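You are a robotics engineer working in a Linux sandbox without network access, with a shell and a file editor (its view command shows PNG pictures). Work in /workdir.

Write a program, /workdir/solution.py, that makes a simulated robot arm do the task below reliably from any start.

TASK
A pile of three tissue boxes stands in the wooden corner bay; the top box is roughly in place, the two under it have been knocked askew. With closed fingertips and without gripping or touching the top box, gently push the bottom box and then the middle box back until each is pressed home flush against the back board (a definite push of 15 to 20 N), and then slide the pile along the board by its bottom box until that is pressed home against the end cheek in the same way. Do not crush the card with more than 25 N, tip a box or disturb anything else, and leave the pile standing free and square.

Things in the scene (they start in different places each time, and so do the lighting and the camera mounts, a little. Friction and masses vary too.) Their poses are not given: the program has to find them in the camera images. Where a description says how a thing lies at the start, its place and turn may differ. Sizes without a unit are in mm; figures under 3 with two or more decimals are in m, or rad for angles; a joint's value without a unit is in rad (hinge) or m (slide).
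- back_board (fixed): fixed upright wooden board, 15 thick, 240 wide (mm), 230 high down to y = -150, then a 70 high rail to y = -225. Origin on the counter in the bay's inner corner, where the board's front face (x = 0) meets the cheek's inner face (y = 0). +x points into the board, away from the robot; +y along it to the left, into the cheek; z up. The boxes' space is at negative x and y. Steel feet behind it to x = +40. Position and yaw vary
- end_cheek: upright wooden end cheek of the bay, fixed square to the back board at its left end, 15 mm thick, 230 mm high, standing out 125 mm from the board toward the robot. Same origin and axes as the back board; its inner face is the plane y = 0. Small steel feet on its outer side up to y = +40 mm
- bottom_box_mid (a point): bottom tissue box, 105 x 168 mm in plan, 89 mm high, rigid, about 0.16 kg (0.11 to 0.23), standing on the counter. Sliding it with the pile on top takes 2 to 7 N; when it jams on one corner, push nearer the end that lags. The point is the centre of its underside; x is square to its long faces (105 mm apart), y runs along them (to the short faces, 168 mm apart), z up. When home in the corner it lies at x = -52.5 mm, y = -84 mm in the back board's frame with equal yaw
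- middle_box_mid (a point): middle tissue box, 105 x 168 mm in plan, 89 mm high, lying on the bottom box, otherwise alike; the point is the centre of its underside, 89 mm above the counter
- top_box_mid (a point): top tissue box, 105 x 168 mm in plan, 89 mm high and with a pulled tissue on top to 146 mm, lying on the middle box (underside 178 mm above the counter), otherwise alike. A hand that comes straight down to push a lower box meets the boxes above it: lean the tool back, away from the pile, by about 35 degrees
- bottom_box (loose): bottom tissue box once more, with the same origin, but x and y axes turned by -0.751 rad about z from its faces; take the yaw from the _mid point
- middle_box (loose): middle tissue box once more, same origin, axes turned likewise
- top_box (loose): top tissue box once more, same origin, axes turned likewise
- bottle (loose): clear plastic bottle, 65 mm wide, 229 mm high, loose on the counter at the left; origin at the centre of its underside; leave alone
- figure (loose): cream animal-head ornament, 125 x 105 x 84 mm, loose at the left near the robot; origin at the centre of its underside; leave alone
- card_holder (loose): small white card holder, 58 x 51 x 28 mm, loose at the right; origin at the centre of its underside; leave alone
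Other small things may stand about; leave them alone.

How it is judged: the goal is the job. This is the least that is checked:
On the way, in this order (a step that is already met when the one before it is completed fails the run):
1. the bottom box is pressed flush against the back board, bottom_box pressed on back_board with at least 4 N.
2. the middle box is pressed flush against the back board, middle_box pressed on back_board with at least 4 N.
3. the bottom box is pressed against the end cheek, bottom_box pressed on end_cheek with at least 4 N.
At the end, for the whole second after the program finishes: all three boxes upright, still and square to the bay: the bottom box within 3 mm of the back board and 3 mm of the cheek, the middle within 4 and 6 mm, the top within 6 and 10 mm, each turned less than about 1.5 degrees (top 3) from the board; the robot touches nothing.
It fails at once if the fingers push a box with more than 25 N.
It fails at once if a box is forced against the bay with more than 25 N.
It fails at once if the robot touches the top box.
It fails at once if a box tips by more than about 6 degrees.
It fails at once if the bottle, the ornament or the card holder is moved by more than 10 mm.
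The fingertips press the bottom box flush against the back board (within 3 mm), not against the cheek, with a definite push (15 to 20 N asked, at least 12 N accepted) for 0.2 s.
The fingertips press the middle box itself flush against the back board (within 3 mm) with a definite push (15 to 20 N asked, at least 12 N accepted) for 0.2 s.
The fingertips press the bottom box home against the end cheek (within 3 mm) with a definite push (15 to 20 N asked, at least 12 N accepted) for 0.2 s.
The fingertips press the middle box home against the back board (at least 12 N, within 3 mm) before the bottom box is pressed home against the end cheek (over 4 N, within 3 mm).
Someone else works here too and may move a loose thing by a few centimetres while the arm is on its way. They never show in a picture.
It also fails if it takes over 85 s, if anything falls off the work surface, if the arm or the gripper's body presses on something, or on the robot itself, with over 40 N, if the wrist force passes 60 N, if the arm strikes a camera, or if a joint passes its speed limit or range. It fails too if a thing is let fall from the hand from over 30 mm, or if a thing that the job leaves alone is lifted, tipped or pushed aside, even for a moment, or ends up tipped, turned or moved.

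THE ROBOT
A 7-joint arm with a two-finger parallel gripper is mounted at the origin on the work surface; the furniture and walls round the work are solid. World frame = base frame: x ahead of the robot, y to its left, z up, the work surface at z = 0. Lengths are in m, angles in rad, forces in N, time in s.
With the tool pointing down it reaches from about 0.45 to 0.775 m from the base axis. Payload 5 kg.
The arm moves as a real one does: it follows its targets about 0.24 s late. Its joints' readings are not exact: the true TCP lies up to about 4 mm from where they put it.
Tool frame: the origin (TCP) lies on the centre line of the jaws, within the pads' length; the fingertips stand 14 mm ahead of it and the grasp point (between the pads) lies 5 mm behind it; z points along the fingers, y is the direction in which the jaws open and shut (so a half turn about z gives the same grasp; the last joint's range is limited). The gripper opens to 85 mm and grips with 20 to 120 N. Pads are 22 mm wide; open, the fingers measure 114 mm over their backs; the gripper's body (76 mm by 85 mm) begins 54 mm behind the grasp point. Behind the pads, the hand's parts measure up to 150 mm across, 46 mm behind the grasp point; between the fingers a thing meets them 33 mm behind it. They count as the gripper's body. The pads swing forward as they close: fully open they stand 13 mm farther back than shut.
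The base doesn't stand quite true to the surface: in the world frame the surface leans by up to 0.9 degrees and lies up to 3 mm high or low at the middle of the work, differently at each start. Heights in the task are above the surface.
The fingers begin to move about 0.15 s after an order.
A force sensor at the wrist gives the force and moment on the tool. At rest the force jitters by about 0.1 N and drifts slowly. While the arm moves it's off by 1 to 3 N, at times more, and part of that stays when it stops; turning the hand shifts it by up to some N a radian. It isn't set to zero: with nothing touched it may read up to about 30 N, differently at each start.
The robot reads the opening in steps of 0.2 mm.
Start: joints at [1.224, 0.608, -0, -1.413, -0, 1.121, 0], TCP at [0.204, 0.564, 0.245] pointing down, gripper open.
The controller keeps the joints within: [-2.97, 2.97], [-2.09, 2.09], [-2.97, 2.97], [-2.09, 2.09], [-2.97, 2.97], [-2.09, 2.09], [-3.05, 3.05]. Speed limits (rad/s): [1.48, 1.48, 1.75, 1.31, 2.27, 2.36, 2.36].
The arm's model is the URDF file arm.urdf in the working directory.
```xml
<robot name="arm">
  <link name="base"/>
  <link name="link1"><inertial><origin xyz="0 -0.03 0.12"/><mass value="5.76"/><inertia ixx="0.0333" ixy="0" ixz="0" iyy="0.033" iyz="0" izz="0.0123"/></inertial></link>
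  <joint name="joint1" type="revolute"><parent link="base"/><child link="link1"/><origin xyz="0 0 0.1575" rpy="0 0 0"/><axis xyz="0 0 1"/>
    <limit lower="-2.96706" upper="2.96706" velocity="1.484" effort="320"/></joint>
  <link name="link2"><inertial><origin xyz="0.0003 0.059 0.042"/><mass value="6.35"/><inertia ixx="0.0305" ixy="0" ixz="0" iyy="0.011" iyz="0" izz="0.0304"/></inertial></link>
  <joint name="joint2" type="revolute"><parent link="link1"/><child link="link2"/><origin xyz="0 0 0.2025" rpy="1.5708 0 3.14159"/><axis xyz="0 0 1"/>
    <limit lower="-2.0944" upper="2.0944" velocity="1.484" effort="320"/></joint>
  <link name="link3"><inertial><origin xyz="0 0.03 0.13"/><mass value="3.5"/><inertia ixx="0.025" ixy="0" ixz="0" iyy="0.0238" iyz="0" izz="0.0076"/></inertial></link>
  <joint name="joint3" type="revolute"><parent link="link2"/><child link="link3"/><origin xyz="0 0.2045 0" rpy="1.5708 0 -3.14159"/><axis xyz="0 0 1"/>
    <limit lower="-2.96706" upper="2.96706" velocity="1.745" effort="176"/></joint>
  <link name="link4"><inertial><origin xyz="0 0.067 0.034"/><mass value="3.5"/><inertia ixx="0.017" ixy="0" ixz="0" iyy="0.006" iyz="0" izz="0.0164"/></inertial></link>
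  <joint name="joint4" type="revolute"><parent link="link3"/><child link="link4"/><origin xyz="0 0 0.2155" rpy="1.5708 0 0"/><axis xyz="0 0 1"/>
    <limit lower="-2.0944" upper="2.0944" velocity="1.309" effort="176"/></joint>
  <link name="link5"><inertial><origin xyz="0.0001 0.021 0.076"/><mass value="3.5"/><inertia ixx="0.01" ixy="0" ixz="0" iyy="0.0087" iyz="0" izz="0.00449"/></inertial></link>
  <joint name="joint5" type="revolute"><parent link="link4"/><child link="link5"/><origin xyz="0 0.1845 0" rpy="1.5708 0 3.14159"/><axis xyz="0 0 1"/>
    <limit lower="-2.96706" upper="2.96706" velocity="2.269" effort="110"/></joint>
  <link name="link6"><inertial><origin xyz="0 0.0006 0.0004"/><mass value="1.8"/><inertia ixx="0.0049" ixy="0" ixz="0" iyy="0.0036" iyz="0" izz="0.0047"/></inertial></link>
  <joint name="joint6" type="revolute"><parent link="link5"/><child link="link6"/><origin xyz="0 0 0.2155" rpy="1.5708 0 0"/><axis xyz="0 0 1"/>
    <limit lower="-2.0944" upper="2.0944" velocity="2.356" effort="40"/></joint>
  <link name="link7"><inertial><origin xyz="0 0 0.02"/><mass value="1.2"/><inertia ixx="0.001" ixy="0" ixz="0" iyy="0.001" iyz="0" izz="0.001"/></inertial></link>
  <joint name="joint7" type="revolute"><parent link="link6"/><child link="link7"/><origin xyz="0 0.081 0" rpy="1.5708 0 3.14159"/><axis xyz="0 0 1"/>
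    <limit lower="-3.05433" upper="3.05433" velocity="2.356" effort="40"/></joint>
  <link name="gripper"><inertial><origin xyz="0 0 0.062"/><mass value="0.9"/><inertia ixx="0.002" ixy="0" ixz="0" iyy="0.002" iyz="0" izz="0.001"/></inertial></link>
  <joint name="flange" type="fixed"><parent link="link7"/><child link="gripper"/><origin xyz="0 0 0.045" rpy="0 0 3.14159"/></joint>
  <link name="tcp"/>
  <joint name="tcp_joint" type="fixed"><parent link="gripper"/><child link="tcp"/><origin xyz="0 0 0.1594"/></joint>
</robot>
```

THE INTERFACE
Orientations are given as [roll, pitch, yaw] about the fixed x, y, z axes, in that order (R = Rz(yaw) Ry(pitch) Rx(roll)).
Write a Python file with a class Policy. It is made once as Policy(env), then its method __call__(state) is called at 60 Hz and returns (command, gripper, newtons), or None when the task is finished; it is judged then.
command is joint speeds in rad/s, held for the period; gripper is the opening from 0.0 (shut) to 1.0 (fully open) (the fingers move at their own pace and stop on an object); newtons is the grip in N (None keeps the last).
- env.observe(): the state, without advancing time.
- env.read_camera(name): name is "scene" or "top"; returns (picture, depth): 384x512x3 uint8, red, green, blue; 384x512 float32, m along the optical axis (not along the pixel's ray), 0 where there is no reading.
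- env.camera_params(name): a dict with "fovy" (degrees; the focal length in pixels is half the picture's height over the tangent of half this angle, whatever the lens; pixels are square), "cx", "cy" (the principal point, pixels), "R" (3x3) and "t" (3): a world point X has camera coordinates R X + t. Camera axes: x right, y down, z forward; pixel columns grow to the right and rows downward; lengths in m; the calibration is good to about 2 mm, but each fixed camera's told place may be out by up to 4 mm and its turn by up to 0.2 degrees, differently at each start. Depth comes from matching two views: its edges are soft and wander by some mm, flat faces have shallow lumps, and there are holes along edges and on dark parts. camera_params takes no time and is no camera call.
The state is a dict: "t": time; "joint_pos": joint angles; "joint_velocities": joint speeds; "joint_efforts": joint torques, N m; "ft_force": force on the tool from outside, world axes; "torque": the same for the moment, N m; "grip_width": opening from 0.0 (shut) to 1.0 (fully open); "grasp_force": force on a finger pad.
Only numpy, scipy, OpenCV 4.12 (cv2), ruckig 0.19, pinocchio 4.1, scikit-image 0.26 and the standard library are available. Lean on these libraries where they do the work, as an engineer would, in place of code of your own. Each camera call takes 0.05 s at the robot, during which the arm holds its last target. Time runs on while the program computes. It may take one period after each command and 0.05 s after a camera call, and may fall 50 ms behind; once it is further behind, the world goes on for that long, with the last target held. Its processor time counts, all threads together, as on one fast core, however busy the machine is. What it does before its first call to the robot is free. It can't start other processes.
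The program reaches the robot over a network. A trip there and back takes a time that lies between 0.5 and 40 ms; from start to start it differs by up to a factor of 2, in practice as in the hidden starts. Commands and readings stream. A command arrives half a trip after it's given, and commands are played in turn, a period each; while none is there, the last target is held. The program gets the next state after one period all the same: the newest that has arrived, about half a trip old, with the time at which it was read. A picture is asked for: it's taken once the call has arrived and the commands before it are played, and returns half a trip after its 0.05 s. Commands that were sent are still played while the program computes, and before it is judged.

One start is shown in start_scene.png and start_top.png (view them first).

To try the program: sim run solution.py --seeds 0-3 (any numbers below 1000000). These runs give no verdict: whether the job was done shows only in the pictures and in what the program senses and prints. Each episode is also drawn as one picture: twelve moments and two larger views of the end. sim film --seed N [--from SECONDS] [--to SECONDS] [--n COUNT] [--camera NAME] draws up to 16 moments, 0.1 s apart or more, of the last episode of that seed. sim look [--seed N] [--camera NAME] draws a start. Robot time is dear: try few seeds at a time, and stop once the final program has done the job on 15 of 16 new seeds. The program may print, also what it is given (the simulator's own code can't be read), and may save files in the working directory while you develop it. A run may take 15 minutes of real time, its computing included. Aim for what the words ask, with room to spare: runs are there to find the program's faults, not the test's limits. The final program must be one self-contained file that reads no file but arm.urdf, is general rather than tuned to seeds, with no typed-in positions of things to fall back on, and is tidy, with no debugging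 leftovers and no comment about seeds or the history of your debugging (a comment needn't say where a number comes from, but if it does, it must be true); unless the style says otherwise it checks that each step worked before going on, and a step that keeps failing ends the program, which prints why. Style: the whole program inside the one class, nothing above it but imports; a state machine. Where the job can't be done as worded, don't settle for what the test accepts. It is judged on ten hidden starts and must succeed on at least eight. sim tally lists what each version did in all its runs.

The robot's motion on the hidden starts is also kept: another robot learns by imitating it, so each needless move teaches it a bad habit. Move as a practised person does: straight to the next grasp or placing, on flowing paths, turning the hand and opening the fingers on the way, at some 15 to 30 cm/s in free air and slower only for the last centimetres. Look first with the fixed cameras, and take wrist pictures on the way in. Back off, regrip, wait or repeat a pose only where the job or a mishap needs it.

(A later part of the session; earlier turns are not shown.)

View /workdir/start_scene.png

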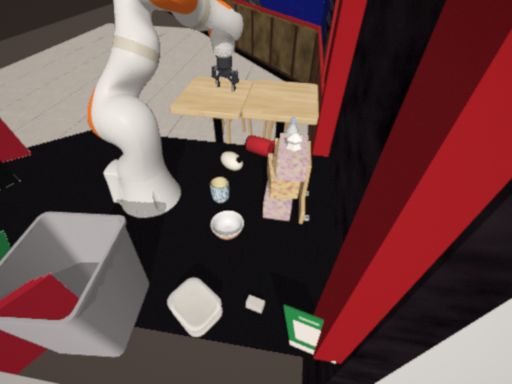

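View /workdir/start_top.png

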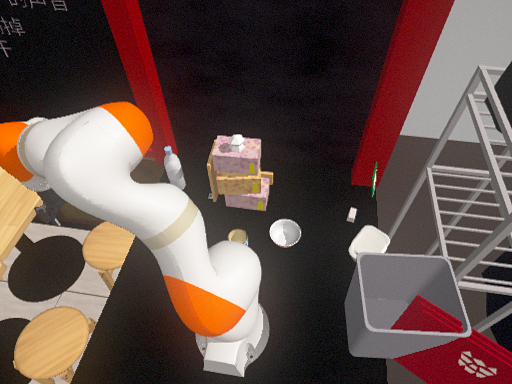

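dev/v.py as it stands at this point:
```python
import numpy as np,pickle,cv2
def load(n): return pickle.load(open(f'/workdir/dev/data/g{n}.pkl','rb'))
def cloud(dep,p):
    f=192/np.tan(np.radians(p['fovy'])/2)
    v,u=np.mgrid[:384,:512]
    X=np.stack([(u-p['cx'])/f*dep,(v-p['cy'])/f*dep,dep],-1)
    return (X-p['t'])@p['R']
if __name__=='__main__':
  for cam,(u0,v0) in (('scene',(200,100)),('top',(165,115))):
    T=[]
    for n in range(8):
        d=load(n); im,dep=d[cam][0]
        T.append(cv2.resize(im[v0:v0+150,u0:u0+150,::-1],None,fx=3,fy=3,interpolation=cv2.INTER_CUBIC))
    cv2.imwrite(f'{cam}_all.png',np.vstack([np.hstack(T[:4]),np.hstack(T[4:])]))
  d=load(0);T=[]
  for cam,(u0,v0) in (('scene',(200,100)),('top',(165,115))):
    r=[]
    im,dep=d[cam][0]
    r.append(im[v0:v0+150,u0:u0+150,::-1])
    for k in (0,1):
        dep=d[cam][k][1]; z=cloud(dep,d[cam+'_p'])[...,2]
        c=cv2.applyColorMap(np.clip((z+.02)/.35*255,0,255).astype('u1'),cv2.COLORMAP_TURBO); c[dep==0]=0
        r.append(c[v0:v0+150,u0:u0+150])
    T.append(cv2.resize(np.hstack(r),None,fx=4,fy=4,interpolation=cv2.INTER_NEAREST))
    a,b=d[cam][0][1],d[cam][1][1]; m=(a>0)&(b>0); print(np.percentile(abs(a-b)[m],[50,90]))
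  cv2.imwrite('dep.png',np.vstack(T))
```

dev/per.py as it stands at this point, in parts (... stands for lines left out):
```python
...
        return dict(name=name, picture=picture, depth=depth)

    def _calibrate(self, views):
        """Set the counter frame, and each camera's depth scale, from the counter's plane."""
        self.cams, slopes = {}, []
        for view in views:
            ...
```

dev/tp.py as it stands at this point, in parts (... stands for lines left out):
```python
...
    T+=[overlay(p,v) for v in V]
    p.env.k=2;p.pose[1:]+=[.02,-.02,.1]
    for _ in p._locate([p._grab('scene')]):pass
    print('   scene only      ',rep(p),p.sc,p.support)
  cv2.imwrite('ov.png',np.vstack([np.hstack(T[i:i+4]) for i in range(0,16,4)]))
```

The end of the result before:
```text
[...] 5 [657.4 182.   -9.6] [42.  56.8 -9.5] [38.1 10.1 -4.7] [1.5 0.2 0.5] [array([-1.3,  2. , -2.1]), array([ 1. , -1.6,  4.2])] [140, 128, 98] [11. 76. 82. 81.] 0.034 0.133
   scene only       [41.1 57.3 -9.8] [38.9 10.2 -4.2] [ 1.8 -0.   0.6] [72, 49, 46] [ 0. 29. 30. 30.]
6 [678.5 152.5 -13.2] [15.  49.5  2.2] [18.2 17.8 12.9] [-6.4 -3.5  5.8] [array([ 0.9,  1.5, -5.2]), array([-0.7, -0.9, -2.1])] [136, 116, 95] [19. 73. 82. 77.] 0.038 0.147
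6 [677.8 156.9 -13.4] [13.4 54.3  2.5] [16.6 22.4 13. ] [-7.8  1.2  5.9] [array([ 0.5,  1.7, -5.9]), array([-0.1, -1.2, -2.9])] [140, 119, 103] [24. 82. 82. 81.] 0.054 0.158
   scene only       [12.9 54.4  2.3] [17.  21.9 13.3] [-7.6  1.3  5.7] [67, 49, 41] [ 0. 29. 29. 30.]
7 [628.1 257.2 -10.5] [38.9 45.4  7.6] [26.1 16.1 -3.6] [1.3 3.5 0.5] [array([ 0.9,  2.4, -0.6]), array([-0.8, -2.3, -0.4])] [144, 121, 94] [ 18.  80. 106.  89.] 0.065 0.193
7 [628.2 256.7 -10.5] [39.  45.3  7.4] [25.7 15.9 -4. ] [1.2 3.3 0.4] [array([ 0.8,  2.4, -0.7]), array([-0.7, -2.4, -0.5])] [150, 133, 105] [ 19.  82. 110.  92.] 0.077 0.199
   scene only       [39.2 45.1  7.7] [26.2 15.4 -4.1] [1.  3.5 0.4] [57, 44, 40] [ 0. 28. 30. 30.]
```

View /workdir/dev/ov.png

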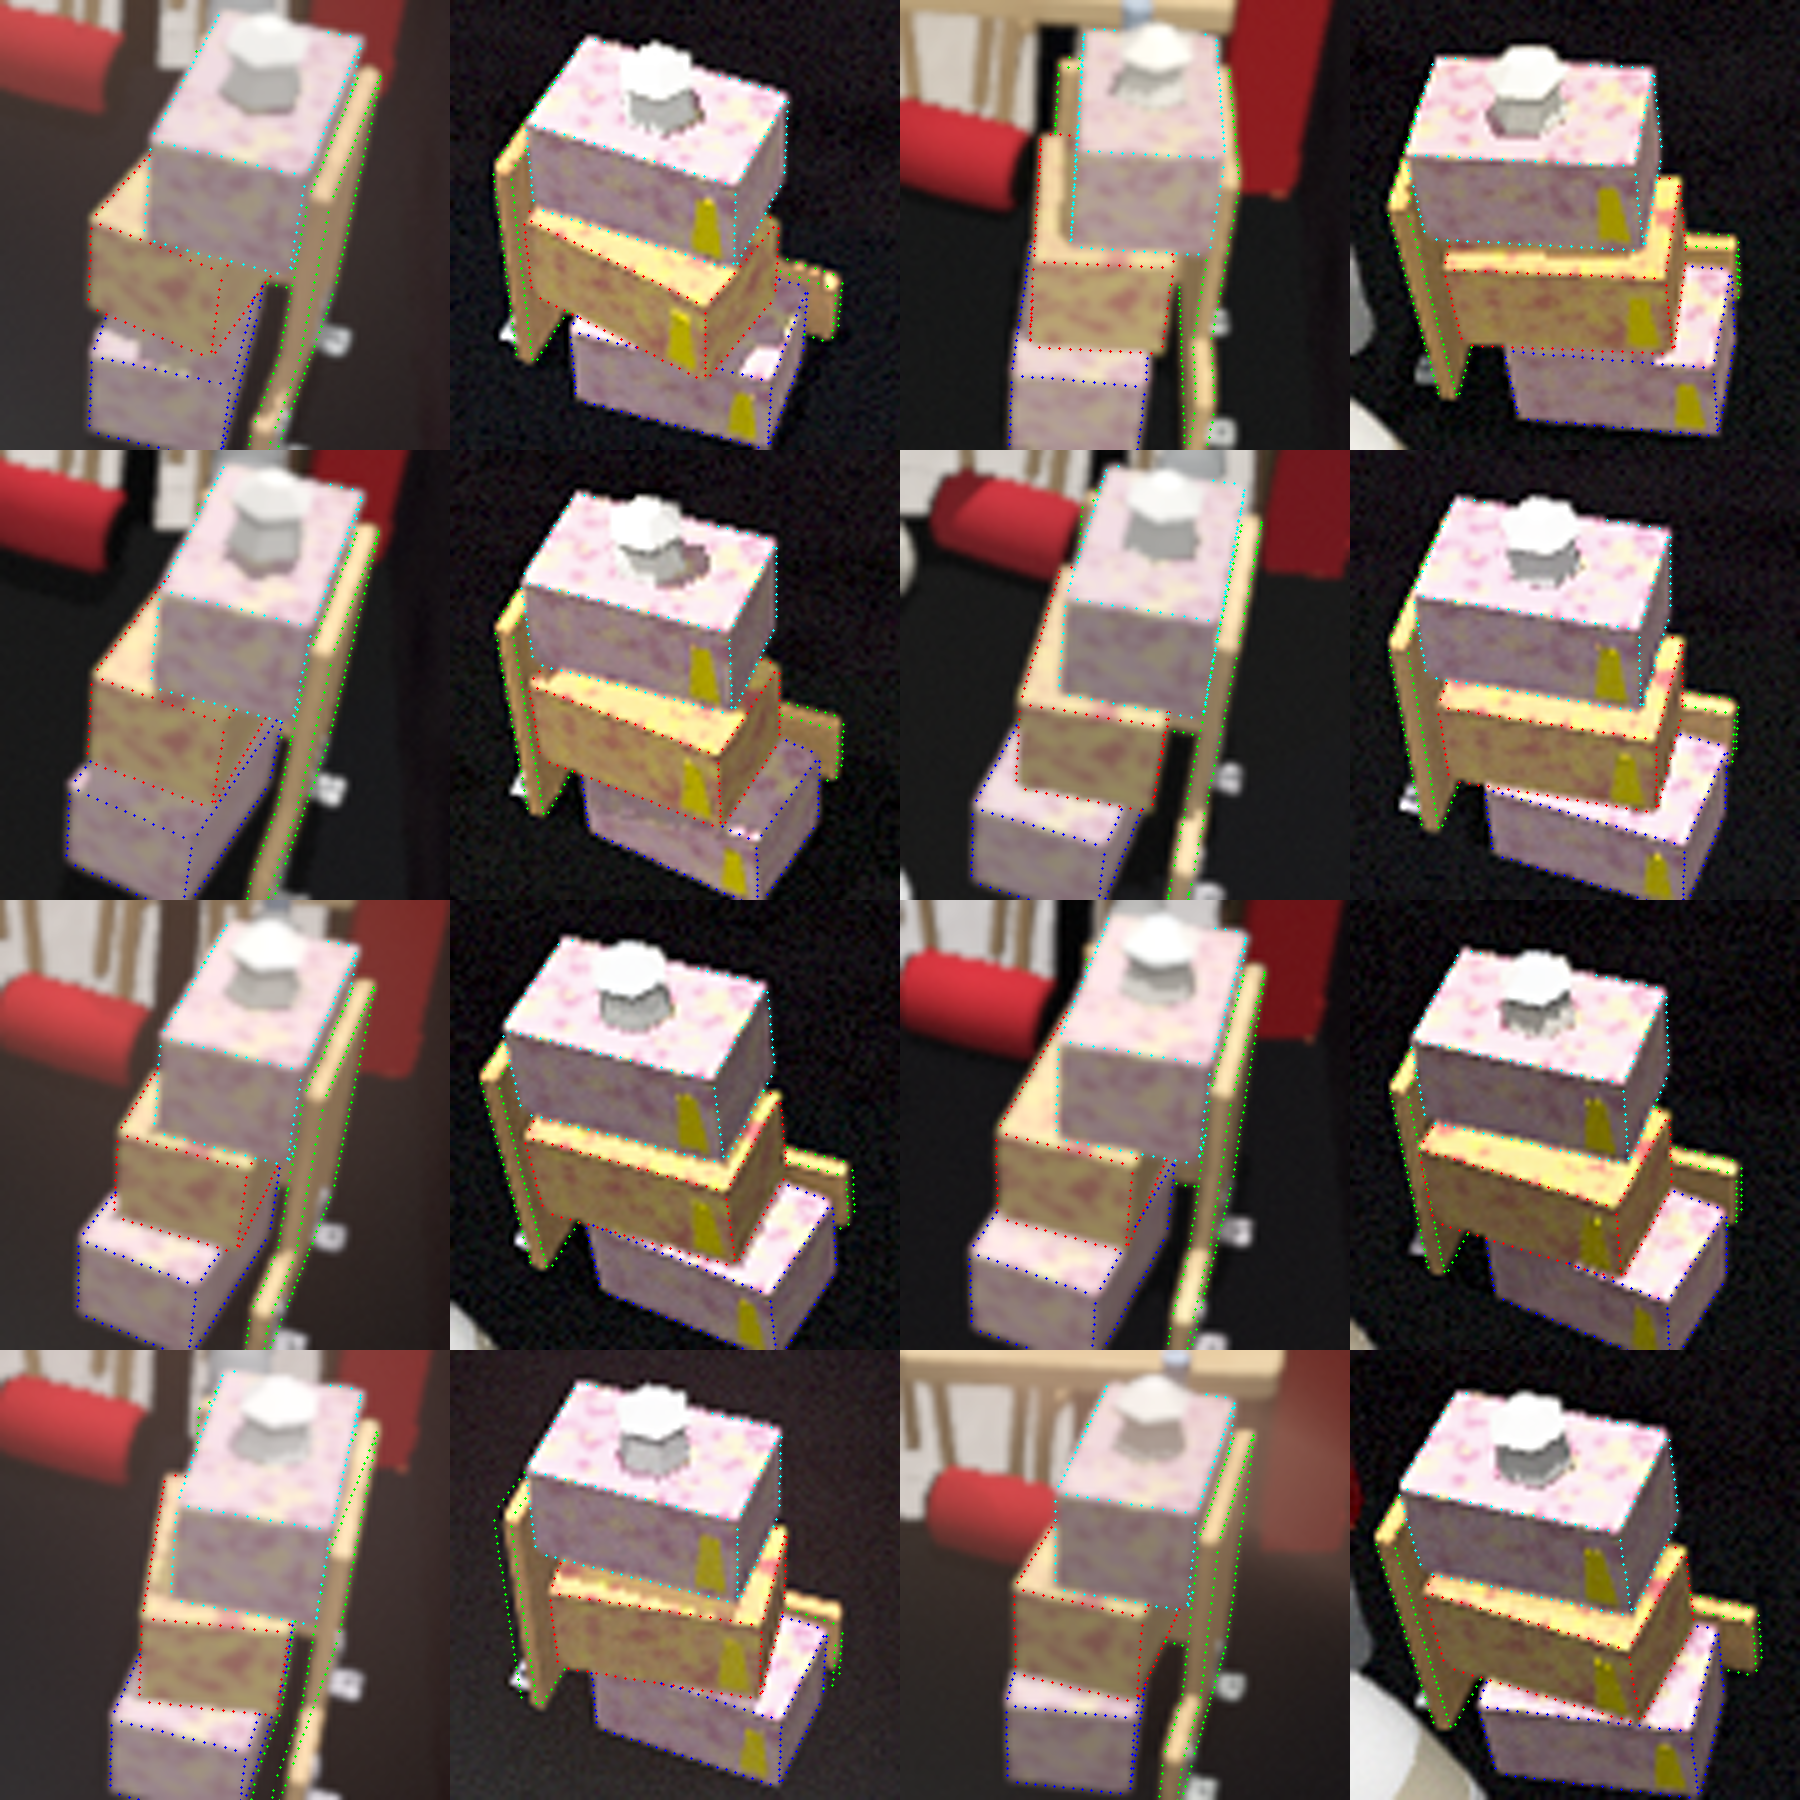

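```bash
cd /workdir; cat > solution.py <<'E'
import cv2
import numpy as np
import pinocchio as pin
import ruckig
from scipy.interpolate import BPoly, CubicSpline
from scipy.spatial import cKDTree
from scipy.spatial.transform import Rotation


class Policy:
    """Squares a pile of three tissue boxes into a corner bay with three fingertip pushes.

    States: look -> (travel -> close_in -> push -> hold) for each push -> leave -> inspect.
    Places are in the counter frame: the world frame, levelled to the counter's surface.
    Fitting and planning are generators, advanced one slice per control period.
    """

    DT = 1 / 60
    CAMERAS = ("scene", "top")
    BAY, BOTTOM, MIDDLE, TOP = range(4)
    BOARD, CHEEK = range(2)  # the bay axis along which a push goes
    BODY_NAMES = ("bay", "bottom box", "middle box", "top box")
    WALL_NAMES = ("back board", "end cheek")
    BOX = np.array([0.105, 0.168, 0.089])
    # Cuboids as (body, low corner, high corner) in the body's frame; the last is the pulled tissue.
    SOLIDS = (
        (BAY, (0.0, -0.150, 0.0), (0.015, 0.015, 0.230)),
        (BAY, (0.0, -0.225, 0.0), (0.015, -0.150, 0.070)),
        (BAY, (-0.125, 0.0, 0.0), (0.0, 0.015, 0.230)),
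        (BOTTOM, (-0.0525, -0.084, 0.0), (0.0525, 0.084, 0.089)),
        (MIDDLE, (-0.0525, -0.084, 0.089), (0.0525, 0.084, 0.178)),
        (TOP, (-0.0525, -0.084, 0.178), (0.0525, 0.084, 0.267)),
        (TOP, (-0.030, -0.035, 0.267), (0.030, 0.035, 0.324)),
    )
    # The shut hand and the wrist as spheres (x, y, z, radius) about the fingertips, pads first.
    HAND = np.array(
        [(0, 0, -0.012, 0.015)]
        + [(0, side * y, z, r) for side in (-1, 1)
           for y, z, r in ((0.020, -0.045, 0.020), (0.048, -0.070, 0.022), (0.048, -0.100, 0.022))]
        + [(x, y, -0.088, 0.020) for x in (-0.021, 0.021) for y in (-0.022, 0.022)]
        + [(0, 0, z, r) for z, r in ((-0.125, 0.045), (-0.160, 0.045), (-0.210, 0.056),
                                     (-0.255, 0.062), (-0.300, 0.080))])
    TIP_AHEAD = 0.014
    PAD_HALF_WIDTH = 0.011
    SHOULDER = np.array([0.0, 0.0, 0.36])
    WRIST_BEHIND_TIP = 0.2994
    LEAST_REACH = 0.428  # shoulder to wrist; the elbow's limit is met at 0.412

    TRAVEL_SPEED = 0.30
    ENTRY_SPEED = 0.05
    SLIDE_SPEED = 0.012
    CREEP_SPEED = 0.002
    PUSH_HEIGHT = 0.038  # above the box's underside
    PRESS_FORCE = 17.5
    TRIES = 3

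    def __init__(self, env):
        cv2.setNumThreads(1)
        self.env = env
        self.model = pin.buildModelFromUrdf("arm.urdf")
        self.data = self.model.createData()
        tcp = self.model.frames[self.model.getFrameId("tcp")]
        self.tip_frame = self.model.addFrame(pin.Frame(
            "tip", tcp.parentJoint, tcp.placement * pin.SE3(np.eye(3), np.array([0, 0, self.TIP_AHEAD])),
            pin.FrameType.OP_FRAME))
        self.data = self.model.createData()
        self.q_limit = self.model.upperPositionLimit - 0.03
        self._sample_model()
        self.todo = [(self.BOTTOM, self.BOARD), (self.MIDDLE, self.BOARD), (self.BOTTOM, self.CHEEK)]
        self.tries = {}
        self.push = None
        self.job = None
        self.q = None
        self.forces = []
        self.phase, self.since = "look", 0.0

    def __call__(self, state):
        self.state = state
        if self.q is None:
            self.q = np.array(state["joint_pos"])
        self.forces = self.forces[-11:] + [np.array(state["ft_force"])]
        if self.job is not None and next(self.job, "finished") == "finished":
            self.job = None
        before = self.q
        getattr(self, "_state_" + self.phase)()
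        if self.phase == "done":
            return None
        speed = (self.q - before) / self.DT
        speed /= max(1.0, np.max(abs(speed) / (0.85 * self.model.velocityLimit)))
        self.q = before + speed * self.DT
        return speed, 0.0, 40.0

    # ------------------------------------------------------------------ states

    def _enter(self, phase):
        self.phase, self.since = phase, self.state["t"]

    def _elapsed(self):
        return self.state["t"] - self.since

    def _give_up(self, why):
        print("Stopped:", why)
        self._enter("done")

    def _state_done(self):
        pass

    def _state_look(self):
        views = self._take_pictures(self.CAMERAS)
        self._calibrate(views)
        if self._find_pile(views):
            list(self._locate(views, first=True))
            self._map_clutter(views)
            list(self._plan_next())
            self._enter("travel")

    def _state_travel(self):
        if self._follow_path():
            self._enter("close_in")
            self.aim, self.attitude = self._tip(self.q)
            self.velocity = self.ENTRY_SPEED * self.push["normal"]
            self.bias = None
            self.job = self._locate(self._take_pictures(self.CAMERAS[:1]))

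    def _state_close_in(self):
        push = self.push
        normal = push["normal"]
        touch, _ = self._contact(push["box"], push["wall"])
        to_go = touch - self._pad_offset(self.attitude, normal) - self.aim
        ahead = to_go @ normal
        aside = to_go - ahead * normal
        room = ahead - (0.025 if self.job else 0.008)
        speed = np.clip(3 * room + self.SLIDE_SPEED, 0, self.ENTRY_SPEED)
        self._servo(speed * normal + 4 * aside, 0.3)
        if self.job is None and room < 0:
            self.bias = np.mean(self.forces, 0)
            self._enter("push")

    def _state_push(self):
        push = self.push
        normal = push["normal"]
        force = -(np.mean(self.forces[-2:], 0) - self.bias) @ self.level
        load = force @ normal
        home = self._place(self.BAY, (-self.BOX[0], -self.BOX[1], 0))
        left = (home - self.aim - self._pad_offset(self.attitude, normal)) @ normal
        speed = np.clip(1.5 * (left - 0.010), self.CREEP_SPEED, self.SLIDE_SPEED)
        speed = min(speed, 0.0001 * (self.PRESS_FORCE - load) if load > 9 else speed)
        drift = 0.03 * self._rz(self.pose[self.BAY, 2])[:, 0] * (push["wall"] == self.CHEEK)
        self._servo(speed * (normal + drift), 1.0)
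        if load > self.PRESS_FORCE - 1.5:
            self._enter("hold")
            self.todo.pop(0)
            self.job = self._review()
        elif left < -0.02:
            self._give_up("no wall")

    def _state_hold(self):
        if self.job is None and self._elapsed() > 0.5:
            self._enter("travel" if self.todo else "leave")

    def _review(self):
        yield from self._locate(self._take_pictures(self.CAMERAS))
        yield from self._plan_next()

    def _state_leave(self):
        if self._follow_path():
            self._enter("inspect")

    def _state_inspect(self):
        if self._elapsed() > 0.3:
            list(self._locate(self._take_pictures(self.CAMERAS)))
            self._enter("done")

    # ------------------------------------------------------------------ kinematics

    def _tip(self, q):
        placement = pin.framePlacement(self.model, self.data, q, self.tip_frame) if False else None
        pin.framesForwardKinematics(self.model, self.data, q)
        placement = self.data.oMf[self.tip_frame]
        return (placement.translation - self.level_origin) @ self.level, self.level.T @ placement.rotation

    def _solve(self, q, place, attitude=None, rounds=3):
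        """Damped inverse kinematics for the fingertips; joint 3 stays put, which keeps the elbow up."""
        for _ in range(rounds):
            now, turned = self._tip(q)
            J = pin.computeFrameJacobian(self.model, self.data, q, self.tip_frame, pin.LOCAL_WORLD_ALIGNED)
            J[:, 2] = 0
            error = self.level @ (place - now)
            if attitude is None:
                J = J[:3]
            else:
                J[3:] *= 0.1
                error = np.r_[error, 0.1 * self.level @ pin.log3(attitude @ turned.T)]
            J[:, (abs(q) >= self.q_limit) & (q * (J.T @ error) > 0)] = 0
            step = J.T @ np.linalg.solve(J @ J.T + 1e-4 * np.eye(len(J)), error)
            q = np.clip(q + step / max(1.0, abs(step).max() / 0.3), -self.q_limit, self.q_limit)
        return q

    def _posture(self, place, attitude):
        """The joint angles for a tool pose that need the least wrist motion, or None."""
        options = []
        for bend in (-0.7, 0.7):
            q = np.array([np.arctan2(place[1], place[0]), 0.7, self.q[2], -1.8, 0.0, bend, 0.0])
            wrist = place - self.WRIST_BEHIND_TIP * attitude[:, 2]
            q[0] = np.arctan2(wrist[1], wrist[0])
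            for _ in range(6):
                turned = self._tip(q)[1]
                nearest = attitude @ self._rz(np.arctan2(turned[:, 0] @ attitude[:, 1], turned[:, 0] @ attitude[:, 0]))
                q = self._solve(q, place, nearest, 4)
            now, turned = self._tip(q)
            if np.linalg.norm(now - place) < 0.002 and turned[:, 2] @ attitude[:, 2] > 0.999:
                roll = np.arctan2(turned[:, 1] @ attitude[:, 0] * -1, turned[:, 0] @ attitude[:, 0])
                q[6] = q[6] - roll
                q[6] -= np.pi * np.round((q[6] - np.clip(self.q[6], -1.2, 1.2)) / np.pi)
                options.append(q)
        return min(options, key=lambda q: np.linalg.norm(q - self.q), default=None)

    def _servo(self, velocity, smoothing):
        self.velocity = self.velocity + smoothing * (velocity - self.velocity)
        self.aim = self.aim + self.velocity * self.DT
        self.q = self._solve(self.q, self.aim, self.attitude, 2)

    def _follow_path(self):
        """Advance along the planned path by one period; True at its end."""
        self.clock = min(self.clock + self.DT, self.timing.duration)
        self.q = self.path(self.timing.at_time(self.clock)[0][0])
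        return self.clock >= self.timing.duration

    # ------------------------------------------------------------------ planning

    def _contact(self, box, wall):
        """Where on a box's face to push it toward a wall, and the direction of the push."""
        gaps = self._gaps(box)
        local = np.array([0.0, 0.0, (box - 1) * self.BOX[2] + self.PUSH_HEIGHT])
        local[wall] = -self.BOX[wall] / 2
        if wall == self.BOARD:
            # Toward the lagging end, so that the box turns square as it arrives.
            local[1] = np.clip(0.006 * gaps[2] / max(gaps[0], 0.02), -0.028, 0.028)
        else:
            # On the side away from the board, so that the leading end hugs the board.
            local[0] = -0.010
        return self._place(box, local), self._rz(self.pose[self.BAY, 2])[:, wall]

    def _pad_offset(self, attitude, normal):
        """From the middle of the fingertips to the edge of the pads that meets the box."""
        return self.PAD_HALF_WIDTH * attitude[:, 0] * np.sign(attitude[:, 0] @ normal)

    def _clearances(self, places, attitudes, solids):
        """Distances [pose, hand sphere] to the given solids and the counter, and to other things."""
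        centres = places[:, None] + self.HAND[:, :3] @ np.swapaxes(attitudes, 1, 2)
        near = centres[..., 2]
        for body, low, high in solids:
            local = self._local(body, centres)
            near = np.minimum(near, np.linalg.norm(local - np.clip(local, low, high), axis=2))
        other = np.minimum(self.clutter.query(centres, distance_upper_bound=0.14)[0], 0.14)
        return near - self.HAND[:, 3], other - self.HAND[:, 3]

    def _choose_attitude(self, touch, normal, travel, standoff):
        """Lean the hand back from the face, and sideways as far as reach and clearance ask."""
        up = np.array([0.0, 0.0, 1.0])
        lean, side = (a.ravel()[:, None] for a in np.meshgrid(np.radians([36, 41, 46, 52]),
                                                              np.radians(np.arange(-60, 61, 6))))
        along = np.sin(lean) * normal - np.cos(lean) * (np.cos(side) * up + np.sin(side) * np.cross(up, normal))
        jaws = np.cross(along, normal) / np.cos(lean)
        attitudes = np.stack([np.cross(jaws, along), jaws, along], 2)
        places = touch - np.array([self._pad_offset(attitude, normal) for attitude in attitudes])
        wrist = places - standoff * normal - self.WRIST_BEHIND_TIP * along
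        cost = (lean ** 2 + 0.3 * side ** 2)[:, 0]
        cost += 1e3 * (np.linalg.norm(wrist - self.SHOULDER, axis=1) < self.LEAST_REACH)
        for shift, solids in ((-standoff, ()), (0.0, self.SOLIDS), (travel, self.SOLIDS[:3])):
            near, other = self._clearances(places + shift * normal, attitudes, solids)
            cost += (np.maximum(0.022 - near[:, 1:].min(1), 0) / 0.015) ** 2
            cost += (np.maximum(0.050 - other.min(1), 0) / 0.030) ** 2
            yield
        return attitudes[cost.argmin()], places[cost.argmin()]

    def _plan_next(self):
        """Plan the way to the next push, or away from the pile if none is left."""
        start, held = self._tip(self.q)
        up = np.array([0.0, 0.0, 1.0])
        last, self.path = self.push, None
        if not self.todo:
            goal = start - 0.06 * last["normal"] + 0.04 * up
            yield from self._plan_path(self._solve(self.q, goal, held, 8), -0.03 * last["normal"], -0.015 * up, 0)
            return
        box, wall = self.todo[0]
        touch, normal = self._contact(box, wall)
        self.push = dict(box=box, wall=wall, normal=normal)
        standoff = 0.05 if last is None else 0.03
        attitude, place = yield from self._choose_attitude(touch, normal, self._gaps(box)[wall], standoff + 0.015)
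        goal = place - standoff * normal
        posture = self._posture(goal, attitude)
        yield
        span = np.linalg.norm(goal - start)
        for bulge in (1.0, 1.4, 1.9, 2.5):
            if last is None:
                out, into = 0.4 * (goal - start) * (1, 1, 0) + 0.06 * (bulge - 1) * up, -0.03 * normal + 0.06 * bulge * up
            elif last["wall"] == wall:
                out, into = -0.045 * bulge * normal, -0.015 * bulge * normal
            else:
                out = bulge * (-0.09 * last["normal"])
                into = bulge * (-0.05 * normal - 0.08 * last["normal"] + 0.02 * up)
            if (yield from self._plan_path(posture, out, into, self.ENTRY_SPEED)):
                return
        print("no clear path")

    def _plan_path(self, posture, out, into, end_speed):
        """A joint-space blend to a posture, bent so that the fingertips follow a Bezier curve; True if clear."""
        start, goal = self._tip(self.q)[0], self._tip(posture)[0]
        knots = [start, start + out, goal + into, goal]
        if end_speed:
            knots.insert(3, goal - 0.015 * self.push["normal"])
        u = np.linspace(0, 1, 25)
        places = BPoly(np.array(knots)[:, None], [0, 1])(u)
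        blend = u * u * (3 - 2 * u)
        joints = np.array([self._solve(self.q + b * (posture - self.q), place, rounds=4)
                           for b, place in zip(blend, places)])
        yield
        attitudes = np.array([self._tip(q)[1] for q in joints])
        near, other = self._clearances(places, attitudes, self.SOLIDS)
        away = np.linalg.norm(places - start, axis=1) > 0.025
        self.margins = near[away].min(), other.min()
        # The path's parameter is its duration at full speed, of the fingertips or of the joints.
        seconds = np.hypot(np.linalg.norm(np.diff(places, axis=0), axis=1) / self.TRAVEL_SPEED,
                           np.max(abs(np.diff(joints, axis=0)) / (0.8 * self.model.velocityLimit), axis=1))
        self.path = CubicSpline(np.r_[0, np.cumsum(seconds)], joints)
        request = ruckig.InputParameter(1)
        request.current_position, request.target_position = [0.0], [seconds.sum()]
        request.target_velocity = [min(end_speed * seconds[-1] / np.linalg.norm(places[-1] - places[-2]), 1.0)]
        request.max_velocity, request.max_acceleration, request.max_jerk = [1.0], [1.8], [8.0]
        self.timing, self.clock = ruckig.Trajectory(1), 0.0
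        ruckig.Ruckig(1).calculate(request, self.timing)
        yield
        return near[away].min() > 0.010 and other.min() > 0.025

    # ------------------------------------------------------------------ scene model

    @staticmethod
    def _rz(yaw):
        c, s = np.cos(yaw), np.sin(yaw)
        return np.array([[c, -s, 0.0], [s, c, 0.0], [0.0, 0.0, 1.0]])

    def _place(self, body, local):
        x, y, yaw = self.pose[body]
        return np.asarray(local) @ self._rz(yaw).T + (x, y, 0.0)

    def _local(self, body, points):
        x, y, yaw = self.pose[body]
        return (np.asarray(points) - (x, y, 0.0)) @ self._rz(yaw)

    def _gaps(self, box):
        """How far a box is from home: from the board, from the cheek, and in yaw."""
        centre = self._local(self.BAY, (*self.pose[box, :2], 0.0))
        return np.r_[-centre[:2] - self.BOX[:2] / 2, self.pose[box, 2] - self.pose[self.BAY, 2]]

    def _sample_model(self):
        """Rows of (body, point, direction): normals on the boxes' faces, tangents on all edges."""
        faces, edges, eye = [], [], np.eye(3)
        for body, low, high in self.SOLIDS[:-1]:
            ends = np.array([low, high])

            def spread(axis, margin, step):
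                count = int(max((high[axis] - low[axis] - 2 * margin) / step + 1, 0))
                return np.linspace(low[axis] + margin, high[axis] - margin, count)

            for a, b, c in ((0, 1, 2), (1, 2, 0), (2, 0, 1)):
                for side in (0, 1):
                    if body != self.BAY:
                        faces += [(body, *(eye[a] * ends[side, a] + eye[b] * u + eye[c] * v), *eye[a] * (2 * side - 1))
                                  for u in spread(b, 0.016, 0.013) for v in spread(c, 0.016, 0.013)]
                    edges += [(body, *(eye[a] * u + eye[b] * ends[side, b] + eye[c] * end), *eye[a])
                              for end in ends[:, c] for u in spread(a, 0.008, 0.008)]
        edges = np.array(edges)
        body, x, y, z = edges[:, :4].T
        seam = (body == self.BAY) & ((np.isclose(y, -0.150) & (z < 0.0701)) | (np.isclose(x, 0) & (y > -1e-6)))
        self.faces, self.edges = np.array(faces), edges[~seam]

    # ------------------------------------------------------------------ cameras

    def _take_pictures(self, names):
        return [dict(zip(("picture", "depth"), self.env.read_camera(name)), name=name) for name in names]

    def _calibrate(self, views):
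        """Set the counter frame, and each camera's depth scale, from the counter's plane."""
        self.cams, planes = {}, []
        for view in views:
            told = self.env.camera_params(view["name"])
            rows, cols = np.indices(view["depth"].shape)
            focal = len(rows) / 2 / np.tan(np.radians(told["fovy"]) / 2)
            rays = np.dstack([(cols - told["cx"]) / focal, (rows - told["cy"]) / focal, np.ones(rows.shape)])
            R = np.array(told["R"])
            origin = -R.T @ told["t"]
            depth = view["depth"][::3, ::3]
            points = (rays[::3, ::3] * depth[..., None])[depth > 0] @ R + origin
            x, y, z = points.T
            points = points[(abs(z) < 0.03) & (np.hypot(x, y) < 0.8) & (x > abs(y))]
            for _ in range(5):
                A = np.c_[points[:, :2], np.ones(len(points))]
                plane = np.linalg.lstsq(A, points[:, 2], rcond=None)[0]
                error = points[:, 2] - A @ plane
                points = points[abs(error) < 2.5 * error.std()]
            middle = points.mean(0)
            planes.append((*plane[:2], *middle[:2]))
            self.cams[view["name"]] = dict(focal=focal, centre=np.array([told["cx"], told["cy"]]), rays=rays,
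                                           R=R, origin=origin, scale=origin[2] / (origin[2] - middle[2]))
        slope_x, slope_y, middle_x, middle_y = np.mean(planes, 0)
        self.level = Rotation.from_rotvec([slope_y, -slope_x, 0]).as_matrix()
        self.level_origin = np.array([0, 0, -slope_x * middle_x - slope_y * middle_y])
        for cam in self.cams.values():
            cam["R"] = cam["R"] @ self.level
            cam["origin"] = cam["told"] = (cam["origin"] - self.level_origin) @ self.level

    def _project(self, cam, points):
        local = (points - cam["origin"]) @ cam["R"].T
        return local[:, :2] / local[:, 2:] * cam["focal"] + cam["centre"], local[:, 2]

    def _surfaces(self, view, window):
        """Points and normals in a window of a depth picture, without the smear along outlines."""
        cam = self.cams[view["name"]]
        depth = view["depth"][window] * cam["scale"]
        points = (cam["rays"][window] * np.where(depth > 0, depth, np.nan)[..., None]) @ cam["R"] + cam["origin"]
        normals = np.cross(points[2:, 1:-1] - points[:-2, 1:-1], points[1:-1, 2:] - points[1:-1, :-2])
        normals /= np.linalg.norm(normals, axis=2, keepdims=True) + 1e-12
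        points = points[1:-1, 1:-1]
        sight = cam["origin"] - points
        keep = (normals * sight).sum(2) > 0.25 * np.linalg.norm(sight, axis=2)
        return points[keep], normals[keep]

    def _map_clutter(self, views):
        """Index everything seen on the counter that is not the pile, the bay or the arm."""
        points = np.concatenate([self._surfaces(view, np.s_[::2, ::2])[0] for view in views])
        points = points[(points[:, 2] > 0.025) & (points[:, 2] < 0.45) & (np.hypot(*points[:, :2].T) < 1.0)]
        for body, low, high in self.SOLIDS:
            local = self._local(body, points)
            points = points[np.linalg.norm(local - np.clip(local, low, high), axis=1) > 0.035]
        tip = self._tip(self.q)[0]
        links = np.array([np.zeros(3), *(self.data.oMi[j].translation for j in (2, 4, 6)), tip])
        bones = np.linspace(links[:-1], links[1:], 12).reshape(-1, 3)
        points = points[cKDTree(bones).query(points, distance_upper_bound=0.16)[0] > 0.15]
        company = cKDTree(points).query(points, 5, distance_upper_bound=0.02)[0][:, -1]
        self.clutter = cKDTree(points[np.isfinite(company)])

    def _find_pile(self, views):
        """A first guess at all poses from the top box's lid, a patch of known size and height."""
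        cell, size = 0.005, 360
        grid = np.zeros((size, size), np.uint8)
        for view in views:
            cam = self.cams[view["name"]]
            depth = view["depth"] * cam["scale"]
            lid = (depth > 0) & (abs(depth * (cam["rays"] @ cam["R"][:, 2]) + cam["origin"][2] - 3 * self.BOX[2]) < 0.012)
            points = ((cam["rays"][lid] * depth[lid, None]) @ cam["R"] + cam["origin"])[:, :2]
            index = (points[np.hypot(*points.T) < 0.85] / cell + size / 2).astype(int)
            grid[index[:, 1], index[:, 0]] = 1
        grid = cv2.morphologyEx(grid, cv2.MORPH_CLOSE, np.ones((3, 3)))
        patches = []
        for contour in cv2.findContours(grid, cv2.RETR_EXTERNAL, cv2.CHAIN_APPROX_SIMPLE)[0]:
            if cv2.contourArea(contour) > 200:
                patch = cv2.drawContours(np.zeros_like(grid), [contour], 0, 1, -1)
                patch = cv2.morphologyEx(patch, cv2.MORPH_OPEN, np.ones((7, 7)))
                if patch.any():
                    centre, sides, angle = cv2.minAreaRect(cv2.findNonZero(patch))
                    misfit = abs(np.sort(sides) * cell - self.BOX[:2]).sum()
                    patches.append((misfit, centre, np.radians(angle + 90 * (sides[0] > sides[1]))))
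        if not patches or min(patches)[0] > 0.07:
            return False
        _, centre, yaw = min(patches)
        centre = (np.array(centre) + 0.5 - size / 2) * cell
        bearing = np.arctan2(centre[1], centre[0])
        self.pose = np.tile([*centre, bearing + (yaw - bearing + np.pi / 2) % np.pi - np.pi / 2], (4, 1))
        self._guess_bay()
        return True

    def _guess_bay(self):
        """The top box is roughly in place, so the bay's corner is near its far left corner."""
        self.pose[self.BAY] = *self._place(self.TOP, (*(self.BOX[:2] / 2 + 0.002), 0))[:2], self.pose[self.TOP, 2]

    def _locate(self, views, first=False):
        """Fit the boxes' poses to the pictures; the first time also the bay's and the cameras' offsets."""
        clouds = []
        for view in views:
            centre = self._project(self.cams[view["name"]], self._place(self.BAY, [(-0.07, -0.11, 0.13)]))[0][0]
            col, row = np.maximum(centre.astype(int) - 60, 0)
            clouds.append(self._surfaces(view, np.s_[row:row + 120, col:col + 120]))
            view["colour"] = view["picture"].astype(np.float32)
            view["nearest"] = cv2.erode(np.where(view["depth"] > 0, view["depth"], np.float32(9)), np.ones((5, 5)))
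            yield
        points, normals = (np.concatenate(part) for part in zip(*clouds))
        for box in (self.TOP, self.MIDDLE, self.BOTTOM):
            self._search_faces(box, points, normals)
            yield
        for _ in range(3 if first else 1):
            yield from self._refine(views, None, first)
        if first:
            self._guess_bay()
        yield from self._search_edges(views, first)
        for width in (2.0, 1.5, 1.2, 1.0, 1.0) if first else (1.5, 1.0, 1.0):
            yield from self._refine(views, width, first)

    def _search_faces(self, box, points, normals):
        """Coarse search for the outline that best explains the upright faces at a box's height."""
        cell, half, reach = 0.003, 70, 25
        height = points[:, 2] - (box - 1) * self.BOX[2]
        layer = (height > 0.018) & (height < 0.072) & (abs(normals[:, 2]) < 0.6)
        centre, best = self.pose[box].copy(), 20.0
        points, normals = points[layer] - (*centre[:2], 0), normals[layer]
        cells = (self.BOX[:2] / cell).round().astype(int)
        for yaw in centre[2] + np.radians(np.arange(-21, 22, 3)):
            R = self._rz(yaw)
            index, facing = (points @ R)[:, :2] / cell + half, normals @ R
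            inside = ((index > 0) & (index < 2 * half)).all(1)
            score = 0
            for axis in (0, 1):
                votes = index[inside & (facing[:, axis] < -0.75)]
                votes[:, axis] += cells[axis] / 2
                grid = np.zeros((3 * half, 3 * half), np.float32)
                np.add.at(grid, tuple(votes.round().astype(int).T), 1)
                kernels = (cv2.getGaussianKernel(9, 1.5),
                           np.convolve(np.ones((cells[1 - axis] - 4) | 1), np.ones(9) / 9))
                grid = cv2.sepFilter2D(grid, -1, kernels[1 - axis], kernels[axis])
                score = score + grid[half - reach:half + reach + 1, half - reach:half + reach + 1]
            peak = np.unravel_index(score.argmax(), score.shape)
            if score[peak] > best:
                best = score[peak]
                self.pose[box] = *(centre[:2] + R[:2, :2] @ (np.array(peak) - reach) * cell), yaw

    def _visible(self, cam, samples):
        """Bodies, places and directions of the model samples that no cuboid hides from a camera."""
        body = samples[:, 0].astype(int)
        points, axes = np.empty((2, len(body), 3))
        for b in range(4):
            points[body == b] = self._place(b, samples[body == b, 1:4])
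            axes[body == b] = samples[body == b, 4:] @ self._rz(self.pose[b, 2]).T
        for b, low, high in self.SOLIDS:
            start = self._local(b, points).T
            ray = self._local(b, cam["origin"])[:, None] - start
            t0, t1 = (np.array(low)[:, None] + 5e-4 - start) / ray, (np.array(high)[:, None] - 5e-4 - start) / ray
            seen = np.maximum(np.minimum(t0, t1).max(0), 0) > np.maximum(t0, t1).min(0)
            body, points, axes = body[seen], points[seen], axes[seen]
        return body, points, axes

    @staticmethod
    def _lookup(image, pixels, mode=cv2.INTER_LINEAR):
        return cv2.remap(image, pixels.astype(np.float32), None, mode)

    def _pose_jacobian(self, body, points, normals):
        """How far samples move along their normals with their body's x, y and yaw."""
        arm = points[:, :2] - self.pose[body, :2]
        return np.c_[normals[:, :2], arm[:, 0] * normals[:, 1] - arm[:, 1] * normals[:, 0]]

    def _edge_profiles(self, view, steps):
        """Colour contrast across each model edge that is in plain view, at the given pixel steps."""
        cam = self.cams[view["name"]]
        body, points, axes = self._visible(cam, self.edges)
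        pixels, expected = self._project(cam, points)
        normals = np.cross(points - cam["origin"], axes)
        normals /= np.linalg.norm(normals, axis=1, keepdims=True)
        tangent = self._project(cam, points + 1e-3 * axes)[0] - pixels
        tangent /= np.linalg.norm(tangent, axis=1, keepdims=True)
        across = tangent[:, ::-1] * (1, -1)
        gain = ((self._project(cam, points + 1e-3 * normals)[0] - pixels) * across).sum(1) / 1e-3
        line = pixels[:, None] + np.r_[steps[0] - 0.5, steps, steps[-1] + 0.5][:, None] * across[:, None]
        profile = sum(self._lookup(view["colour"], line + k * tangent[:, None]) for k in (-1, 0, 1)) / 3
        contrast = np.linalg.norm(profile[:, 2:] - profile[:, :-2], axis=2)
        clear = self._lookup(view["nearest"], pixels[None], cv2.INTER_NEAREST)[0] * cam["scale"] > expected - 0.06
        return body[clear], points[clear], normals[clear], gain[clear], contrast[clear]

    def _search_edges(self, views, first):
        """Move each body to the nearby pose whose edges lie on the most contrast."""
        steps = np.arange(-6, 6.1, 0.5)
        found = [self._edge_profiles(view, steps) for view in views]
        body, points, normals, gain, contrast = (np.concatenate(part) for part in zip(*found))
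        J, contrast = self._pose_jacobian(body, points, normals) * gain[:, None], np.sqrt(contrast)
        moves = np.mgrid[-4:5, -4:5, -4:5].reshape(3, -1).T * (0.002, 0.002, 0.015)
        for b in range(0 if first else 1, 4):
            yield
            rows = np.flatnonzero(body == b)
            if len(rows) > 30:
                index = np.clip(2 * (moves @ J[rows].T - steps[0]) + 0.5, 0, len(steps) - 1).astype(int)
                self.pose[b] += moves[contrast[rows, index].sum(1).argmax()]

    def _edge_errors(self, view, width):
        steps = np.arange(-3, 3.1, 0.5)
        body, points, normals, gain, contrast = self._edge_profiles(view, steps)
        inner = contrast[:, 1:-1]
        ridge = (inner >= contrast[:, :-2]) & (inner > contrast[:, 2:])
        peak = (ridge * inner * np.exp(-0.5 * (steps[1:-1] / width) ** 2)).argmax(1) + 1
        before, at, after = (contrast[np.arange(len(peak)), peak + k] for k in (-1, 0, 1))
        error = (steps[peak] + 0.25 * (before - after) / np.minimum(before - 2 * at + after, -1e-6)) / gain
        weight = np.minimum(at / 60, 1) / 0.002 ** 2 / (1 + (error / (0.0015 * width)) ** 2)
        keep = ridge.any(1) & (at > 15)
        return body[keep], points[keep], normals[keep], error[keep], weight[keep], np.zeros(keep.sum())

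    def _face_errors(self, view):
        cam = self.cams[view["name"]]
        body, points, normals = self._visible(cam, self.faces)
        pixels, expected = self._project(cam, points)
        depth = self._lookup(view["depth"], pixels[None], cv2.INTER_NEAREST)[0] * cam["scale"]
        sight = points - cam["origin"]
        lever = (normals * sight).sum(1)
        error = lever * (depth / expected - 1)
        weight = 1 / (0.006 ** 2 + error ** 2)
        keep = (lever < -0.3 * np.linalg.norm(sight, axis=1)) & (abs(depth - expected) < 0.04)
        return body[keep], points[keep], normals[keep], error[keep], weight[keep], lever[keep]

    def _refine(self, views, edge_width, first):
        """One robust Gauss-Newton round over four poses and each camera's offset and depth scale."""
        prior = np.r_[np.tile([0.01, 0.01, 0.1], 4), np.tile([0.003, 0.003, 0.003, 0.01], 2)] ** -2
        if not first:
            prior[:3] = prior[12:] = 1e14
        H, g = np.diag(prior), np.zeros(20)
        self.support = np.zeros(4, int)
        for view in views:
            cam, k = self.cams[view["name"]], 12 + 4 * self.CAMERAS.index(view["name"])
            if first:
                g[k:k + 3] += prior[k:k + 3] * (cam["told"] - cam["origin"])
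            terms = [self._face_errors(view)] + ([self._edge_errors(view, edge_width)] if edge_width else [])
            for body, points, normals, error, weight, lever in terms:
                J = np.zeros((len(body), 20))
                J[np.arange(len(body))[:, None], 3 * body[:, None] + range(3)] = self._pose_jacobian(body, points, normals)
                J[:, k:k + 3], J[:, k + 3] = -normals, -lever
                H += J.T @ (J * weight[:, None])
                g += J.T @ (weight * error)
            self.support += np.bincount(body[abs(error) < 0.002], minlength=4)
            yield
        step = np.linalg.solve(H, g)
        self.pose += step[:12].reshape(4, 3)
        for name, change in zip(self.CAMERAS, step[12:].reshape(2, 4)):
            self.cams[name]["origin"] = self.cams[name]["origin"] + change[:3]
            self.cams[name]["scale"] *= 1 + change[3]
E
sed -i '/if False else None/d' solution.py
cd dev; cat > tp.py <<'E'
from v import *
import time,sys,os
sys.path.insert(0,'/workdir'); os.chdir('/workdir')
from solution import Policy
np.set_printoptions(precision=1,suppress=True,linewidth=200)
class Env:
    def __init__(s,d,k=0): s.d=d;s.k=k
    def read_camera(s,n): return s.d[n][s.k]
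    def camera_params(s,n): return s.d[n+'_p']
def overlay(p,v,S=5,W=45):
    cam=p.cams[v['name']]
    c=p._project(cam,p._place(0,[(-.06,-.11,.13)]))[0][0].astype(int)-W
    im=cv2.resize(v['picture'][c[1]:c[1]+2*W,c[0]:c[0]+2*W,::-1],None,fx=S,fy=S,interpolation=cv2.INTER_CUBIC)
    b,pts,_=p._visible(cam,p.edges)
    for bb,u in zip(b,(p._project(cam,pts)[0]-c+.5)*S-.5): cv2.circle(im,tuple(u.round().astype(int).tolist()),1,[(0,255,0),(255,0,0),(0,0,255),(255,255,0)][bb],-1)
    return im
def rep(p): return ' '.join(str(p._gaps(b)*[1e3,1e3,57.3]) for b in (1,2,3))
def run(g):
    ts=[];t=time.time()
    for _ in g: ts.append(time.time()-t);t=time.time()
    return f'{len(ts)} slices max {max(ts)*1e3:.0f} sum {sum(ts)*1e3:.0f}'
if __name__=='__main__':
  for n in range(8):
    for k in range(2):
        d=load(n);p=Policy(Env(d,k)); t=time.time();p.q=d['state']['joint_pos']
        V=p._take_pictures(p.CAMERAS); p._calibrate(V); assert p._find_pile(V); t1=time.time()
        r=run(p._locate(V,True));t2=time.time();p._map_clutter(V)
        print(n,p.pose[0]*[1e3,1e3,57.3],rep(p),p.support,round(t1-t,3),r,round(time.time()-t2,3))
    p.env.k=2;p.pose[1:]+=[.02,-.02,.1]
    r=run(p._locate(p._take_pictures(['scene'])))
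    print('   scene only      ',rep(p),p.support,r)
    while True:
        r=run(p._plan_next()); p.q=p.path(p.path.x[-1]); pos,R=p._tip(p.q)
        ts=np.arange(0,p.timing.duration,1/60);Q=np.array([p.path(p.timing.at_time(t)[0][0]) for t in ts])
        print('     plan',np.degrees(p.q),'u',np.round(-R[:,2]@p._rz(p.pose[0,2])*100),'marg',np.array(p.margins)*1e3,'T %.2f'%p.timing.duration,'vmax %.2f'%(abs(np.diff(Q,axis=0))*60/p.model.velocityLimit).max(),'amax %.1f'%(abs(np.diff(Q,2,axis=0))*3600).max(),r)
        if not p.todo: break
        b,w=p.todo.pop(0); g=p._gaps(b)[w]; nn=p.push['normal']
        tch=p._contact(b,w)[0]
        for bb in (1,2,3):
            if bb>=b: p.pose[bb,:2]+=min(g,p._gaps(bb)[w])*nn[:2]
        p.pose[b,2]=p.pose[0,2]
        p.q=p._solve(p.q,tch+g*nn-p._pad_offset(R,nn),R,20)
E
OMP_NUM_THREADS=1 python3 tp.py
```

```text
0 [691.6 124.  -14.4] [30.3 44.5  5.4] [29.8 11.4 -9.6] [1.1 6.3 0.4] [139 111  99 176] 0.176 25 slices max 51 sum 215 0.115
0 [691.8 124.3 -14.4] [30.5 44.7  5.5] [29.6 11.7 -9.5] [1.3 6.2 0.5] [142 111 101 178] 0.026 25 slices max 21 sum 146 0.05
   scene only       [29.6 44.6  5.3] [31.7 10.4 -8.6] [1.3 5.9 0.2] [77 44 33 74] 11 slices max 15 sum 66
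     plan [  36.6   53.8    0.  -113.3  -76.9   54.3  -72.5] u [-59.  54.  60.] marg [21.2 60. ] T 2.91 vmax 0.43 amax 2.3 6 slices max 5 sum 19
     plan [  30.4   39.9    0.  -114.2  -74.    50.7  -84.7] u [-59.  48.  65.] marg [26.3 60. ] T 1.16 vmax 0.34 amax 2.9 6 slices max 4 sum 15
     plan [ -29.7   52.9    0.   -99.  -114.3  -44.6   13.6] u [-25. -59.  77.] marg [26.1 34.1] T 2.85 vmax 1.25 amax 48.7 10 slices max 4 sum 25
     plan [ -28.2   47.8    0.  -100.7 -116.4  -45.4   18.4] u [-25. -59.  77.] marg [26.4 60. ] T 1.05 vmax 0.18 amax 2.0 2 slices max 4 sum 5
1 [653.3 263.4   2.7] [38.5 56.2 -1.7] [30.2 20.3  1. ] [ 0.7  1.6 -0.1] [167 130 135 160] 0.021 25 slices max 18 sum 136 0.064
1 [653.  263.5   2.7] [38.1 56.2 -2. ] [30.1 20.2  1.1] [1.  1.6 0. ] [169 122 141 159] 0.023 25 slices max 15 sum 109 0.046
   scene only       [38.3 56.9 -1.7] [30.5 19.6  0.9] [ 0.5  2.  -0.4] [88 53 54 78] 11 slices max 13 sum 59
no clear path
     plan [  46.7   58.7    0.  -115.3  -84.4   61.4  -74.1] u [-59.  65.  48.] marg [ 6.7 23.7] T 2.91 vmax 0.43 amax 2.1 12 slices max 4 sum 33
no clear path
     plan [  40.5   39.9    0.  -114.7  -79.8   47.8  -85.7] u [-59.  48.  65.] marg [ 9.1 21.5] T 1.36 vmax 0.48 amax 3.1 12 slices max 7 sum 40
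     plan [ -18.7   56.2    0.   -90.  -123.4  -49.9   18.9] u [-25. -59.  77.] marg [19.9 60. ] T 2.61 vmax 1.22 amax 47.2 8 slices max 5 sum 21
     plan [ -16.1   51.     0.   -92.7 -123.7  -50.    22.6] u [-25. -59.  77.] marg [26.4 60. ] T 1.04 vmax 0.15 amax 1.7 2 slices max 5 sum 6
2 [692.4 140.2 -13. ] [33.4 49.7 -9.5] [34.3 15.1 -6.5] [1.1 2.8 0.6] [178 121 137 191] 0.027 25 slices max 24 sum 166 0.063
2 [692.2 139.5 -13. ] [33.2 49.3 -9.4] [34.4 14.6 -6.3] [1.2 2.5 0.7] [168 126 136 188] 0.026 25 slices max 23 sum 146 0.079
   scene only       [32.9 49.2 -9.6] [35.8 13.1 -5.5] [1.4 3.1 0.5] [94 49 45 80] 11 slices max 17 sum 81
     plan [  36.5   55.8    0.  -115.2  -79.5   57.8  -71.9] u [-59.  60.  54.] marg [13.9 56.6] T 2.97 vmax 0.44 amax 2.3 6 slices max 6 sum 23
     plan [  30.8   39.6    0.  -114.8  -75.3   50.1  -84. ] u [-59.  48.  65.] marg [25.6 60. ] T 1.19 vmax 0.37 amax 3.0 6 slices max 6 sum 20
     plan [ -28.9   53.2    0.   -98.2 -114.7  -45.3   13.6] u [-25. -59.  77.] marg [15.1 31.8] T 2.72 vmax 0.91 amax 61.2 8 slices max 6 sum 30
     plan [ -27.    48.1    0.  -100.2 -116.2  -45.8   18.2] u [-25. -59.  77.] marg [26.3 60. ] T 1.05 vmax 0.18 amax 2.0 2 slices max 6 sum 8
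3 [632.7 155.3  -4.3] [41.5 56.  -6.8] [27.  19.3  1.6] [1.5 2.7 0.7] [173 139 135 161] 0.026 25 slices max 24 sum 167 0.063
3 [633.  154.9  -4.4] [41.5 55.9 -6.7] [27.2 19.4  1.8] [1.3 2.7 0.9] [171 136 138 161] 0.024 25 slices max 23 sum 165 0.08
   scene only       [40.5 55.9 -7.2] [27.4 18.9  2.5] [1.7 3.1 1.2] [85 57 56 59] 11 slices max 19 sum 79
Traceback (most recent call last):
  File "/workdir/dev/tp.py", line 33, in <module>
    r=run(p._plan_next()); p.q=p.path(p.path.x[-1]); pos,R=p._tip(p.q)
  File "/workdir/dev/tp.py", line 20, in run
    for _ in g: ts.append(time.time()-t);t=time.time()
             ^
  File "/workdir/solution.py", line 302, in _plan_next
    if (yield from self._plan_path(posture, out, into, self.ENTRY_SPEED)):
        ^^^^^^^^^^^^^^^^^^^^^^^^^^^^^^^^^^^^^^^^^^^^^^^^^^^^^^^^^^^^^^^^
  File "/workdir/solution.py", line 308, in _plan_path
    start, goal = self._tip(self.q)[0], self._tip(posture)[0]
                                        ~~~~~~~~~^^^^^^^^^
  File "/workdir/solution.py", line 177, in _tip
    pin.framesForwardKinematics(self.model, self.data, q)
    ~~~~~~~~~~~~~~~~~~~~~~~~~~~^^^^^^^^^^^^^^^^^^^^^^^^^^
Boost.Python.ArgumentError: Python argument types in
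    None.framesForwardKinematics(Model, Data, NoneType)
did not match C++ signature:
    framesForwardKinematics(pinocchio::ModelTpl<double, 0, pinocchio::JointCollectionDefaultTpl> model, pinocchio::DataTpl<double, 0, pinocchio::JointCollectionDefaultTpl> {lvalue} data, Eigen::MatrixBase<Eigen::Matrix<double, -1, 1, 0, -1, 1> > q)
```

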